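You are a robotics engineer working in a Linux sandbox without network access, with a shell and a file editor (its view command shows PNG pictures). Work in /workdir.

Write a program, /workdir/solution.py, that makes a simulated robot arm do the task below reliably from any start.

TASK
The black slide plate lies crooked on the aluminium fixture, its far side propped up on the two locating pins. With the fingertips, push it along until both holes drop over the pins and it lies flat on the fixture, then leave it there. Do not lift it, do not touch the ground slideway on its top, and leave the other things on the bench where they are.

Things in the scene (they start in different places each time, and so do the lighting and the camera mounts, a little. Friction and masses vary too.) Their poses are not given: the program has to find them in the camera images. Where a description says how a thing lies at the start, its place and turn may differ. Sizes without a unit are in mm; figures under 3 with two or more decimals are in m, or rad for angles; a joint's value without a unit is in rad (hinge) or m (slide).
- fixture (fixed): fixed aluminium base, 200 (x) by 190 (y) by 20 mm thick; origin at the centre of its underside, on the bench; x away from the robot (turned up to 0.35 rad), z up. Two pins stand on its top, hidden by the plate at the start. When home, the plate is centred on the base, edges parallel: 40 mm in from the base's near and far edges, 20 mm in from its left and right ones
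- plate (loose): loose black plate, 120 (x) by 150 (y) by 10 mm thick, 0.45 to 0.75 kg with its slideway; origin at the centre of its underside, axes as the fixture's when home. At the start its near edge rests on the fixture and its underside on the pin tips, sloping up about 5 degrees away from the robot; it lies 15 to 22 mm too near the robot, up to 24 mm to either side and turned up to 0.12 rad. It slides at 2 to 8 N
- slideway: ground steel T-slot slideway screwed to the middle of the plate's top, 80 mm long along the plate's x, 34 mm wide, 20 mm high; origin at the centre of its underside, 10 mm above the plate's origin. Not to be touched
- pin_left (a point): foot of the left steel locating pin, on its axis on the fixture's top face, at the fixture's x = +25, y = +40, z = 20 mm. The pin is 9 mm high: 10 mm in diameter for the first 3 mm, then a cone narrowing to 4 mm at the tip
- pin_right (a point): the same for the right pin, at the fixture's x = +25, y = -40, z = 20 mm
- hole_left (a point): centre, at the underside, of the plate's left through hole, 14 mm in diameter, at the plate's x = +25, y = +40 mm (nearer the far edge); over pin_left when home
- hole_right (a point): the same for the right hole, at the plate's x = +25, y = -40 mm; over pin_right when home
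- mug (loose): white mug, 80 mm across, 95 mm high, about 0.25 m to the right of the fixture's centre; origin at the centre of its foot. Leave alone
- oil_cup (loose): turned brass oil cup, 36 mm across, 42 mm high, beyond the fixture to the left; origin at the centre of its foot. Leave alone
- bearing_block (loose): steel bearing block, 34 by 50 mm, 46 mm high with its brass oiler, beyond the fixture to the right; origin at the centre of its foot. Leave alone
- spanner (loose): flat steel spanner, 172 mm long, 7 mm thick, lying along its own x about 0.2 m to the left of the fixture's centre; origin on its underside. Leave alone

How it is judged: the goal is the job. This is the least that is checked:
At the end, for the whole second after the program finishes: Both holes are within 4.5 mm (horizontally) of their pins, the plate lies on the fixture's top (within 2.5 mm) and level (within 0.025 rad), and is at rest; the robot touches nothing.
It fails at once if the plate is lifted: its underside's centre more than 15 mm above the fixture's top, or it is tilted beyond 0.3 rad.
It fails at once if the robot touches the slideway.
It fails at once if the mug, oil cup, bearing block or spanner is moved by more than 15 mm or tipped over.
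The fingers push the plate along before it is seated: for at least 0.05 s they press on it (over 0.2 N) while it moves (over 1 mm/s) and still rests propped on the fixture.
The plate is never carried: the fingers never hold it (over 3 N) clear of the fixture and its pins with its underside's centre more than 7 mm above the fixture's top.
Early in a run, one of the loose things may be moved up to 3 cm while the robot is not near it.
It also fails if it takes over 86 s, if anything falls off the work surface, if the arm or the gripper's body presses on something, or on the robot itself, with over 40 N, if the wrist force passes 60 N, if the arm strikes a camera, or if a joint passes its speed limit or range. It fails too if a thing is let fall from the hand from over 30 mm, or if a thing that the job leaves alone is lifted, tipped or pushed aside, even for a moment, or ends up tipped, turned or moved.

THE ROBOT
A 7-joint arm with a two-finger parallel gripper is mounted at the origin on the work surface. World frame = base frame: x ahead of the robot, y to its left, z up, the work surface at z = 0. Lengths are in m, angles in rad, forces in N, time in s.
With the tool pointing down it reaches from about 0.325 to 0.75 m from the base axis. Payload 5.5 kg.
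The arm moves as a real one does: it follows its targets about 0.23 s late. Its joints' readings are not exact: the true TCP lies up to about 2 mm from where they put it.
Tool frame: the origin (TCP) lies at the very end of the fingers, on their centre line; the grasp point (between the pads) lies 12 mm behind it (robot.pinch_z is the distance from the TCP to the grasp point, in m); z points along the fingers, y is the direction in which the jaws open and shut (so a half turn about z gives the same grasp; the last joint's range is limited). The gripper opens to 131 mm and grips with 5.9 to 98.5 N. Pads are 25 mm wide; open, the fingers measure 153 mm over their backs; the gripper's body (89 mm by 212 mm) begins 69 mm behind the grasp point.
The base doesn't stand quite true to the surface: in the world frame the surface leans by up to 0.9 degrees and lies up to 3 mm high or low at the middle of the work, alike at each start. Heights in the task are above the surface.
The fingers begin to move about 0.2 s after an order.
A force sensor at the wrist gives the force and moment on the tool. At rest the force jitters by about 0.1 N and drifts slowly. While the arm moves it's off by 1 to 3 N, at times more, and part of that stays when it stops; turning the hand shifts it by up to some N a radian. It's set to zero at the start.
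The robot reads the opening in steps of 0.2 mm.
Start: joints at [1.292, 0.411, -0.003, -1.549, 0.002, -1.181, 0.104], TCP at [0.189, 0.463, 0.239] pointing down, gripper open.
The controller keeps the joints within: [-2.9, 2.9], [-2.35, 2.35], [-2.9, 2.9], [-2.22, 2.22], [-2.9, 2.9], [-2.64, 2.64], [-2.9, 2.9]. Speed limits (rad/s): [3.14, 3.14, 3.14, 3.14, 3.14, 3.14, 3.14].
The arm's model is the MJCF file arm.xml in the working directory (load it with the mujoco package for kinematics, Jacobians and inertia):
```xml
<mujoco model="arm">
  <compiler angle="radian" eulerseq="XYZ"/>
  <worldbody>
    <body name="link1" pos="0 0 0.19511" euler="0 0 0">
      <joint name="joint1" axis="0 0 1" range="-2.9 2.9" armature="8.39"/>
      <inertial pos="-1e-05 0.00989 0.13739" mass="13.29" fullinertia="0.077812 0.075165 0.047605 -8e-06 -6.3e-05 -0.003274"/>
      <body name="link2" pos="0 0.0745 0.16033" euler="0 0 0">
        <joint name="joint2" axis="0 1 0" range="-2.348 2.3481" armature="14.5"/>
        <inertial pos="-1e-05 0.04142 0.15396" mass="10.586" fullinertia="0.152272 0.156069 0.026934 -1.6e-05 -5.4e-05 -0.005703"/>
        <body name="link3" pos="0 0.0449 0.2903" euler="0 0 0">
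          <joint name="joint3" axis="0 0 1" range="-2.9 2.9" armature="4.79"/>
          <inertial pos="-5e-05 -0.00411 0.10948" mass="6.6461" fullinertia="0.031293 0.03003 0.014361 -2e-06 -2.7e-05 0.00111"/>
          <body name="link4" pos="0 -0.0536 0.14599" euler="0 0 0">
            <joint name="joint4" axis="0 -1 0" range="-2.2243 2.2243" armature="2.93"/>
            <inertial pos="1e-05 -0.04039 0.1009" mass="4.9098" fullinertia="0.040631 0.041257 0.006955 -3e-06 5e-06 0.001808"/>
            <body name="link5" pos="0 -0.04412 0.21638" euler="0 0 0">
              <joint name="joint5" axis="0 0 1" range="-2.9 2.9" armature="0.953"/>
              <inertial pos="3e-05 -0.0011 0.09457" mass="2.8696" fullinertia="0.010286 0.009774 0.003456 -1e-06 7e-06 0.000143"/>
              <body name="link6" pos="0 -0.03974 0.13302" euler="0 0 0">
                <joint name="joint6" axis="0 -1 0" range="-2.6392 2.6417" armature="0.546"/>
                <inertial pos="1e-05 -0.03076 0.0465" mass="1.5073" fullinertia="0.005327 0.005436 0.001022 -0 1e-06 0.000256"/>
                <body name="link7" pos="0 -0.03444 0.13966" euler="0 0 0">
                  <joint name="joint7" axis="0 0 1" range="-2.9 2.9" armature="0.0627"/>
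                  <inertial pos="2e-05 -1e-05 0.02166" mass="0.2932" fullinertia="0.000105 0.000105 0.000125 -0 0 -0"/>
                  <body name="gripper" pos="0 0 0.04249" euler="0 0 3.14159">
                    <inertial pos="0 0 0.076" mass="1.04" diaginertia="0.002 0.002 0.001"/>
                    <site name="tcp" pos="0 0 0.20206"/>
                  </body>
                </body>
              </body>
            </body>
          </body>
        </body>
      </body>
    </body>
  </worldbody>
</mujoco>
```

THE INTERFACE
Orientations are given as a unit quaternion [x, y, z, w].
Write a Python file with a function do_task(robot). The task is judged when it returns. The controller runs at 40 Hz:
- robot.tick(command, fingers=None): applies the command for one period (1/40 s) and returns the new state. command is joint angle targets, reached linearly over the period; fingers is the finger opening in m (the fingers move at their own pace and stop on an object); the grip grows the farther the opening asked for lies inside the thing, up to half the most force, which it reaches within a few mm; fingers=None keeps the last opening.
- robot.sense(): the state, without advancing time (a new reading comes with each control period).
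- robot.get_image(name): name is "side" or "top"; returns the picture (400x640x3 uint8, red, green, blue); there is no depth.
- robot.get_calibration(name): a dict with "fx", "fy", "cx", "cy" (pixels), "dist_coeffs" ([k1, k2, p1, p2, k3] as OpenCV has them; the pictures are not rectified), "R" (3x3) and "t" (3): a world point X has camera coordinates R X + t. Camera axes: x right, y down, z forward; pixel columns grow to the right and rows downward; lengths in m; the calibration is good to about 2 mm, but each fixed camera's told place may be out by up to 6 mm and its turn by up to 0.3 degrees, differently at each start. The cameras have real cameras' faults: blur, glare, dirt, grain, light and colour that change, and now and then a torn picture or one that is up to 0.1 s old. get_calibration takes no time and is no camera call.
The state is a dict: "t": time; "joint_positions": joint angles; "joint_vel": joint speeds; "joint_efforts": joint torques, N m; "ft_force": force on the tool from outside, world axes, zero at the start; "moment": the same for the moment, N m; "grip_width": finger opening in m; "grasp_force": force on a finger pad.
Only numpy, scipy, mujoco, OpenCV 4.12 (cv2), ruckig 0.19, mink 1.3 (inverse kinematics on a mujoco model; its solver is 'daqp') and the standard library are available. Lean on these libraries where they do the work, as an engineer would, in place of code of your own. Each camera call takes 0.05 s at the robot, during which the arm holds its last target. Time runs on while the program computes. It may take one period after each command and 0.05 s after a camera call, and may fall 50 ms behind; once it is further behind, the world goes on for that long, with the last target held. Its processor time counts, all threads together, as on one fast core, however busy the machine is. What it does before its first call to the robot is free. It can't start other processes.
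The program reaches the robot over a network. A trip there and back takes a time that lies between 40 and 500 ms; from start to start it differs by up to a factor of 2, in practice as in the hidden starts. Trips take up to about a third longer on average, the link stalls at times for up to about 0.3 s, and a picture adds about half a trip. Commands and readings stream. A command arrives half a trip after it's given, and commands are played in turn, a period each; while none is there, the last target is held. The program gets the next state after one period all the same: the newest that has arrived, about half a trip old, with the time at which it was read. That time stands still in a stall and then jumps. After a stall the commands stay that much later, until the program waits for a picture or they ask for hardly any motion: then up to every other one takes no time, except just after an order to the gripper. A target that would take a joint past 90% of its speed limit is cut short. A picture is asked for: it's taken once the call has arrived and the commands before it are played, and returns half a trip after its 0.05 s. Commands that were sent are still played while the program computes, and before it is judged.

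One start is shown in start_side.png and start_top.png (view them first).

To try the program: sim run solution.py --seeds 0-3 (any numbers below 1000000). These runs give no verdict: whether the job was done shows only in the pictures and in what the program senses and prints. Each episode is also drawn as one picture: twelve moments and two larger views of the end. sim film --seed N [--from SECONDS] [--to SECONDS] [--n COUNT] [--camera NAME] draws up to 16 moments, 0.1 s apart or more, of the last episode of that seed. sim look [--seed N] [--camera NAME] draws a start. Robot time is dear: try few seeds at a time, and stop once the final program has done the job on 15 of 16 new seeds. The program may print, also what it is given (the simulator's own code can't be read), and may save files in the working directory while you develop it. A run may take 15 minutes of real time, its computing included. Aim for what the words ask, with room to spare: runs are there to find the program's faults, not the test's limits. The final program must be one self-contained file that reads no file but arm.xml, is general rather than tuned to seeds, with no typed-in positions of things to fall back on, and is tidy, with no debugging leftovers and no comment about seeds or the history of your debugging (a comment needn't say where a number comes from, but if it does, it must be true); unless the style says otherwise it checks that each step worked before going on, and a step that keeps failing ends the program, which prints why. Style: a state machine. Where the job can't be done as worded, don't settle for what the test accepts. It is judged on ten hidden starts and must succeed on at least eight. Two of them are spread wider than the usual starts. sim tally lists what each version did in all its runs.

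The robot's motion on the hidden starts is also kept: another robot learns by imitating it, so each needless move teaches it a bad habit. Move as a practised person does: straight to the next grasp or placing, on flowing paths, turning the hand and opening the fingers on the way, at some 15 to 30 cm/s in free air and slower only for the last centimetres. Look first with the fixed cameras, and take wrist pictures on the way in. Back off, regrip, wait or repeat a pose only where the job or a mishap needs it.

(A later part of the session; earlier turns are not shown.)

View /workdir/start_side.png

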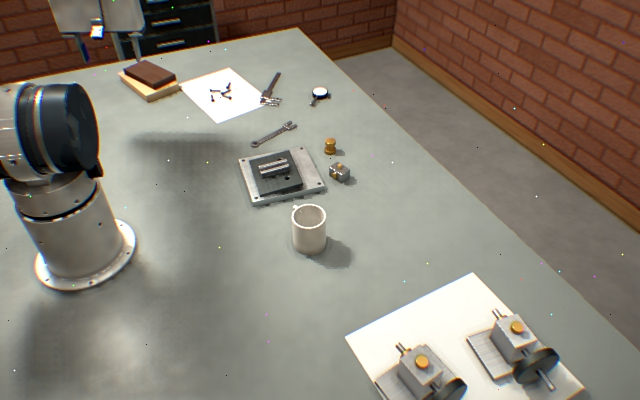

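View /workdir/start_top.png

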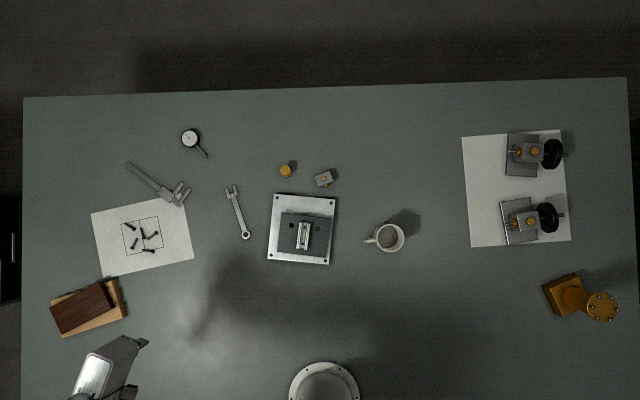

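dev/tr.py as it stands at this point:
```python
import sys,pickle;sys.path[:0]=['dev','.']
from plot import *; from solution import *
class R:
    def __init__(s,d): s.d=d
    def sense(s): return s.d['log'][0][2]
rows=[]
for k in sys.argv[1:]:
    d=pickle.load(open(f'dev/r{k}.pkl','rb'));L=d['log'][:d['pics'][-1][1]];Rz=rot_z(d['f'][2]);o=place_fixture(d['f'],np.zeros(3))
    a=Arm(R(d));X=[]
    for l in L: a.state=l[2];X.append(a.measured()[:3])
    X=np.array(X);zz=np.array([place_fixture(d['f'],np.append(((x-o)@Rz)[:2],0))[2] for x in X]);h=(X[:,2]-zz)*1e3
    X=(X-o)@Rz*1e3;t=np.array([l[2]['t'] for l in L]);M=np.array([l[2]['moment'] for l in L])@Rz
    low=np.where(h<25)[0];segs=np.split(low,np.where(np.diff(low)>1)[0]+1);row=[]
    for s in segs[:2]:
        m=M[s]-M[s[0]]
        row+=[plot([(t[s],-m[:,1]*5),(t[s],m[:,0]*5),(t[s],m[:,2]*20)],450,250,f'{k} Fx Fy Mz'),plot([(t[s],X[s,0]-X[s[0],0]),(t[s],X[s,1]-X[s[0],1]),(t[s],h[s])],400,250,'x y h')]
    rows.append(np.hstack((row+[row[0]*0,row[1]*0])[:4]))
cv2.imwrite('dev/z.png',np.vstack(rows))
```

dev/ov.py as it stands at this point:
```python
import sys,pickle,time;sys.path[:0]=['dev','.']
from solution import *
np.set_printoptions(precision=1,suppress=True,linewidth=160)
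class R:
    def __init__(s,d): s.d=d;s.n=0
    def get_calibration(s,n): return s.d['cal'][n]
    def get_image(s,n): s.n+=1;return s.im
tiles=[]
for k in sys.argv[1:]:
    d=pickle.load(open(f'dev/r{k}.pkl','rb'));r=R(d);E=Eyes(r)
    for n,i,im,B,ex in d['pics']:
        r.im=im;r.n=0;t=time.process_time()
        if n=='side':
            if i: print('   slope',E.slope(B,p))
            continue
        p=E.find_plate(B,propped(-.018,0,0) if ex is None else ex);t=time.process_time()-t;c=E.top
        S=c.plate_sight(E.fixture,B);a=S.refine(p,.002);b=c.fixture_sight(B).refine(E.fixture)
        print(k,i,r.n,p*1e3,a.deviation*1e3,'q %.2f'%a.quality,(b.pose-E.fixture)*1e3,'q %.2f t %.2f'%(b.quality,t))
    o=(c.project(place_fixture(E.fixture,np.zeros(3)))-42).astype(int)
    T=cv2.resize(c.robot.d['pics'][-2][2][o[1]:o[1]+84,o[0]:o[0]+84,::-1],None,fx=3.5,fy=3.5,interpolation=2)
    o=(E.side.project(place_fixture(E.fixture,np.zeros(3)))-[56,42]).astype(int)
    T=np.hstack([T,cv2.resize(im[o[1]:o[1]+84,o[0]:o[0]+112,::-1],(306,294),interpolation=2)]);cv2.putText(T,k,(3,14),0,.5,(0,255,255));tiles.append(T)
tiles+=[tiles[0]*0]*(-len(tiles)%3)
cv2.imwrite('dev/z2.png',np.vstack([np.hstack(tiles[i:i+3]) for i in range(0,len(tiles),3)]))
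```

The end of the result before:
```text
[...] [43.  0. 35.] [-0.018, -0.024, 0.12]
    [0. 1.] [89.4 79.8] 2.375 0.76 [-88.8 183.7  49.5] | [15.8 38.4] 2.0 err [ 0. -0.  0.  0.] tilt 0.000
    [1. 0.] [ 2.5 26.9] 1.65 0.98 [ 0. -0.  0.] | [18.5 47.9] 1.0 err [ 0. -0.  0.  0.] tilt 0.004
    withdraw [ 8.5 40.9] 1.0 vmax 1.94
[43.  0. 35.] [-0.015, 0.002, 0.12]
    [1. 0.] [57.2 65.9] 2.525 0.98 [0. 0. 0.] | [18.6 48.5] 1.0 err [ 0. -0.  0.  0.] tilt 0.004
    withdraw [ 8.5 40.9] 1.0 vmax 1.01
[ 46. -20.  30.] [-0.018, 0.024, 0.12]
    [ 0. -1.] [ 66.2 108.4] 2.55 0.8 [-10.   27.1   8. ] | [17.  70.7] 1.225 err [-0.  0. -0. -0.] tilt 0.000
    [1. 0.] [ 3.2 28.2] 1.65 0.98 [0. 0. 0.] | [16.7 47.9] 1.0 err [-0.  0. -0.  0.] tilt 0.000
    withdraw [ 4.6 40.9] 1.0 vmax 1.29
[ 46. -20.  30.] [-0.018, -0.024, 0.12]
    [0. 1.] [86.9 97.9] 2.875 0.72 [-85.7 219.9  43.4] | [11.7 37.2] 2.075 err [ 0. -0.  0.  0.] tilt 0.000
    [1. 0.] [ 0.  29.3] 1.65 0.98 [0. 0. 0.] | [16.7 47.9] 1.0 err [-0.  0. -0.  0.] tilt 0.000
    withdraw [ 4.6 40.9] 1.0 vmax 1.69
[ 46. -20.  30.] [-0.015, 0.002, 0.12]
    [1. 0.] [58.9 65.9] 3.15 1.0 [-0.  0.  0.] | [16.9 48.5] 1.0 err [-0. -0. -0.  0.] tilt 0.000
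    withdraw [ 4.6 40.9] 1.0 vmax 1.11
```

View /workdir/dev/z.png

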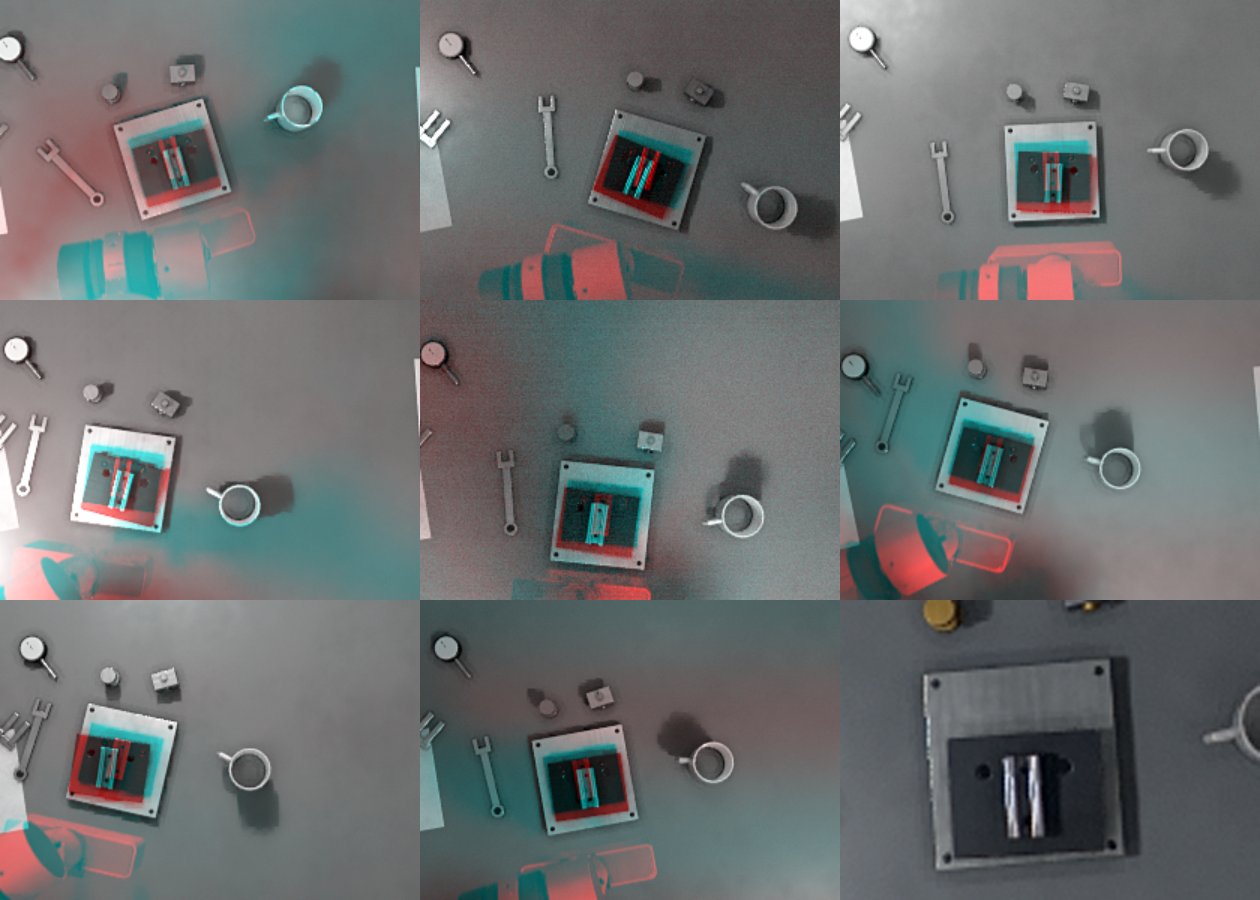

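```bash
cd /workdir; cat solution.py dev/wrap.py > dev/run.py; for s in 107 111 116 119 133 143; do sim run dev/run.py --seeds $s; done
```

```text
seed 107: ran (16.46 s, 0.06 s of it while the program computed)
  peaks (forces smoothed over 0.04 s; joint_speed as a share of its limit): {'wrist_N': 2.66, 'joint_speed': 0.48}
  printed:
      0.0 s  plate found: x -18.6 mm, y -19.8 mm, turn 0.112 rad
      3.1 s  plate checked: x -18.7 mm, y -19.5 mm, turn 0.114 rad
      7.8 s  pushed 24.2 mm sideways, felt +4.2 mm from where it was seen
      9.5 s  plate checked: x -18.0 mm, y -0.9 mm, turn 0.004 rad
     13.2 s  pushed 18.2 mm along, felt +2.8 mm from where it was seen
     14.3 s  plate seated: x 1.8 mm, y -0.3 mm, turn -0.006 rad, slope -0.017 rad
    fixture [ 0.67161816 -0.10667835  0.16755951]
    saved 8
seed 107 drawn, picture: /workdir/pics/film_12_107.png
1 run
seed 111: ran (15.6 s)
  peaks (forces smoothed over 0.04 s; joint_speed as a share of its limit): {'wrist_N': 2.99, 'joint_speed': 0.5}
  printed:
      0.0 s  plate found: x -17.1 mm, y -19.0 mm, turn 0.106 rad
      4.0 s  plate checked: x -17.8 mm, y -19.1 mm, turn 0.106 rad
      7.2 s  pushed 23.5 mm sideways, felt +2.7 mm from where it was seen
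      8.8 s  plate checked: x -16.2 mm, y -0.3 mm, turn -0.006 rad
     12.4 s  pushed 16.6 mm along, felt +0.2 mm from where it was seen
     13.4 s  plate seated: x 0.9 mm, y -0.5 mm, turn -0.003 rad, slope -0.004 rad
    fixture [ 0.48296041 -0.1834145   0.10843349]
    saved 9
seed 111 drawn, picture: /workdir/pics/film_13_111.png
1 run
seed 116: ran (14.87 s)
  peaks (forces smoothed over 0.04 s; joint_speed as a share of its limit): {'wrist_N': 1.58, 'joint_speed': 0.49}
  printed:
      0.0 s  plate found: x -17.7 mm, y 4.5 mm, turn 0.012 rad
      2.0 s  plate checked: x -17.5 mm, y 4.9 mm, turn 0.008 rad
      7.1 s  pushed 5.3 mm sideways, felt +9.0 mm from where it was seen
      8.7 s  plate checked: x -18.8 mm, y -0.8 mm, turn -0.008 rad
     11.9 s  pushed 19.2 mm along, felt +0.9 mm from where it was seen
     12.9 s  plate seated: x 2.5 mm, y -0.3 mm, turn -0.006 rad, slope -0.001 rad
    fixture [0.50155688 0.19380461 0.31479682]
    saved 10
seed 116 drawn, picture: /workdir/pics/film_14_116.png
1 run
seed 119: ran (15.59 s, 0.06 s of it while the program computed)
  peaks (forces smoothed over 0.04 s; joint_speed as a share of its limit): {'wrist_N': 3.12, 'joint_speed': 0.43}
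  printed:
      0.0 s  plate found: x -16.7 mm, y -23.0 mm, turn -0.117 rad
      3.0 s  plate checked: x -16.5 mm, y -22.7 mm, turn -0.120 rad
      7.0 s  pushed 27.6 mm sideways, felt -6.2 mm from where it was seen
      8.7 s  plate checked: x -17.2 mm, y -0.1 mm, turn 0.007 rad
     12.3 s  pushed 17.6 mm along, felt +3.2 mm from where it was seen
     13.3 s  plate seated: x 1.9 mm, y 0.5 mm, turn -0.006 rad, slope -0.000 rad
    fixture [ 0.65130925  0.05125744 -0.24839116]
    saved 11
seed 119 drawn, picture: /workdir/pics/film_15_119.png
1 run
seed 133: ran (8.62 s)
  peaks (forces smoothed over 0.04 s; joint_speed as a share of its limit): {'wrist_N': 3.22, 'joint_speed': 0.21}
  printed:
      0.0 s  plate found: x -29.4 mm, y -1.2 mm, turn -0.013 rad
      2.5 s  plate checked: x -29.3 mm, y -1.2 mm, turn -0.013 rad
      5.5 s  pushed 30.1 mm along, felt -6.0 mm from where it was seen
      6.5 s  plate seated: x 1.7 mm, y -0.2 mm, turn 0.001 rad, slope -0.006 rad
    fixture [0.53340659 0.10241167 0.05112848]
    saved 12
seed 133 drawn, picture: /workdir/pics/film_16_133.png
1 run
seed 143: ran (14.16 s)
  peaks (forces smoothed over 0.04 s; joint_speed as a share of its limit): {'wrist_N': 1.64, 'joint_speed': 0.47}
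  printed:
      0.0 s  plate found: x -17.4 mm, y 18.4 mm, turn -0.094 rad
      2.7 s  plate checked: x -17.4 mm, y 18.4 mm, turn -0.094 rad
      5.9 s  pushed 22.4 mm sideways, felt +3.8 mm from where it was seen
      7.6 s  plate checked: x -17.7 mm, y -0.6 mm, turn -0.007 rad
     11.1 s  pushed 18.1 mm along, felt -1.6 mm from where it was seen
     12.0 s  plate seated: x 2.2 mm, y -0.6 mm, turn -0.002 rad, slope -0.003 rad
    fixture [0.67898991 0.10753241 0.10703762]
    saved 13
seed 143 drawn, picture: /workdir/pics/film_17_143.png
1 run
```

```bash
cd /workdir; python dev/tr.py 8 9 10 11 12 13; python dev/ov.py 8 9 10 11 12 13; sim film --seed 119 --from 3 --to 13.5 --n 16
```

View /workdir/dev/z.png

View /workdir/dev/z2.png

View /workdir/pics/film_15_119.png

```text
8 0 1 [-18.6 -19.8 112.3  87.2] [0.3 0.3 6.5 2. ] q 0.93 [ 0. -0. -0.] q 0.88 t 0.22
8 113 1 [-18.7 -19.5 113.6  86.7] [0.3 0.3 7.2 2. ] q 0.85 [-0.1  0.3 -1. ] q 0.85 t 0.10
8 343 1 [-18.   -0.9   3.8  88.3] [0.5 0.3 7.3 2. ] q 0.80 [-0.2  0.2 -2. ] q 1.00 t 0.09
8 522 1 [ 1.8 -0.3 -5.7  4. ] [0.3 0.3 5.8 2. ] q 0.80 [-0.1  0.1 -1.6] q 1.00 t 0.09
   slope -0.017387176387936184
9 0 1 [-17.1 -19.  105.6  89.7] [0.4 0.3 7.3 2. ] q 0.61 [ 0.  0. -0.] q 0.89 t 0.17
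9 149 1 [-17.8 -19.1 105.8  87.9] [ 0.5  0.4 10.3  2. ] q 0.68 [-0.1 -0.2 -0.4] q 0.96 t 0.05
9 327 1 [-16.2  -0.3  -6.1  89. ] [0.4 0.3 7.  2. ] q 0.81 [-0.1  0.1 -1. ] q 1.00 t 0.05
9 496 1 [ 0.9 -0.5 -3.2  3.7] [0.3 0.3 6.4 2. ] q 0.83 [ 0.   0.1 -0.4] q 0.95 t 0.06
   slope -0.003710341619621127
10 0 1 [-17.7   4.5  12.3  87.1] [0.3 0.3 6.1 2. ] q 0.76 [-0.  0. -0.] q 1.00 t 0.10
10 73 1 [-17.5   4.9   8.5  87.4] [0.3 0.3 6.4 2. ] q 0.83 [ 0.2 -0.1 -0.5] q 1.00 t 0.05
10 326 1 [-18.8  -0.8  -7.7  86. ] [0.4 0.4 8.  2. ] q 0.65 [-0.3  0.3 -2.7] q 0.98 t 0.05
10 480 1 [ 2.5 -0.3 -6.4 -0.8] [0.3 0.3 6.7 2. ] q 0.83 [ 0.   0.2 -0.4] q 0.98 t 0.05
   slope -0.0008651592756229388
11 0 1 [ -16.7  -23.  -117.2   87.1] [0.3 0.4 7.1 2. ] q 0.78 [-0. -0. -0.] q 0.91 t 0.10
11 105 1 [ -16.5  -22.7 -119.7   88.2] [0.4 0.4 8.9 2. ] q 0.76 [ 0.1  0.1 -0.9] q 0.88 t 0.05
11 312 1 [-17.2  -0.1   6.7  88.5] [0.5 0.3 8.1 2. ] q 0.82 [-0.1  0.2 -2.2] q 1.00 t 0.05
11 482 1 [ 1.9  0.5 -6.2  6.6] [0.3 0.3 6.4 2. ] q 0.85 [-0.1  0.2 -2.4] q 1.00 t 0.05
   slope -4.557241476182343e-07
12 0 1 [-29.4  -1.2 -12.9  78.1] [0.3 0.4 6.3 2. ] q 0.85 [ 0. -0. -0.] q 0.94 t 0.10
12 89 1 [-29.3  -1.2 -13.4  78.5] [0.3 0.4 6.2 2. ] q 0.87 [-0.6  0.2  1. ] q 0.96 t 0.06
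12 236 1 [ 1.7 -0.2  0.9  2.5] [0.3 0.4 6.6 2. ] q 0.74 [ 0.1 -0.   0.1] q 0.92 t 0.05
   slope -0.006351875501848349
13 0 1 [-17.4  18.4 -93.7  87.1] [0.3 0.4 6.1 2. ] q 0.81 [-0. -0.  0.] q 0.89 t 0.10
13 98 1 [-17.4  18.4 -93.6  87.7] [0.3 0.4 7.3 2. ] q 0.83 [-0.   0.  -0.4] q 0.95 t 0.05
13 277 1 [-17.7  -0.6  -7.5  87.6] [0.3 0.4 6.6 2. ] q 0.78 [-0.5 -0.1  0.2] q 1.00 t 0.07
13 442 1 [ 2.2 -0.6 -2.3  5.5] [0.4 0.4 7.2 2. ] q 0.76 [-0.6 -0.1 -0.8] q 1.00 t 0.06
   slope -0.002952494545718364
picture: /workdir/pics/part_0_119.png
```

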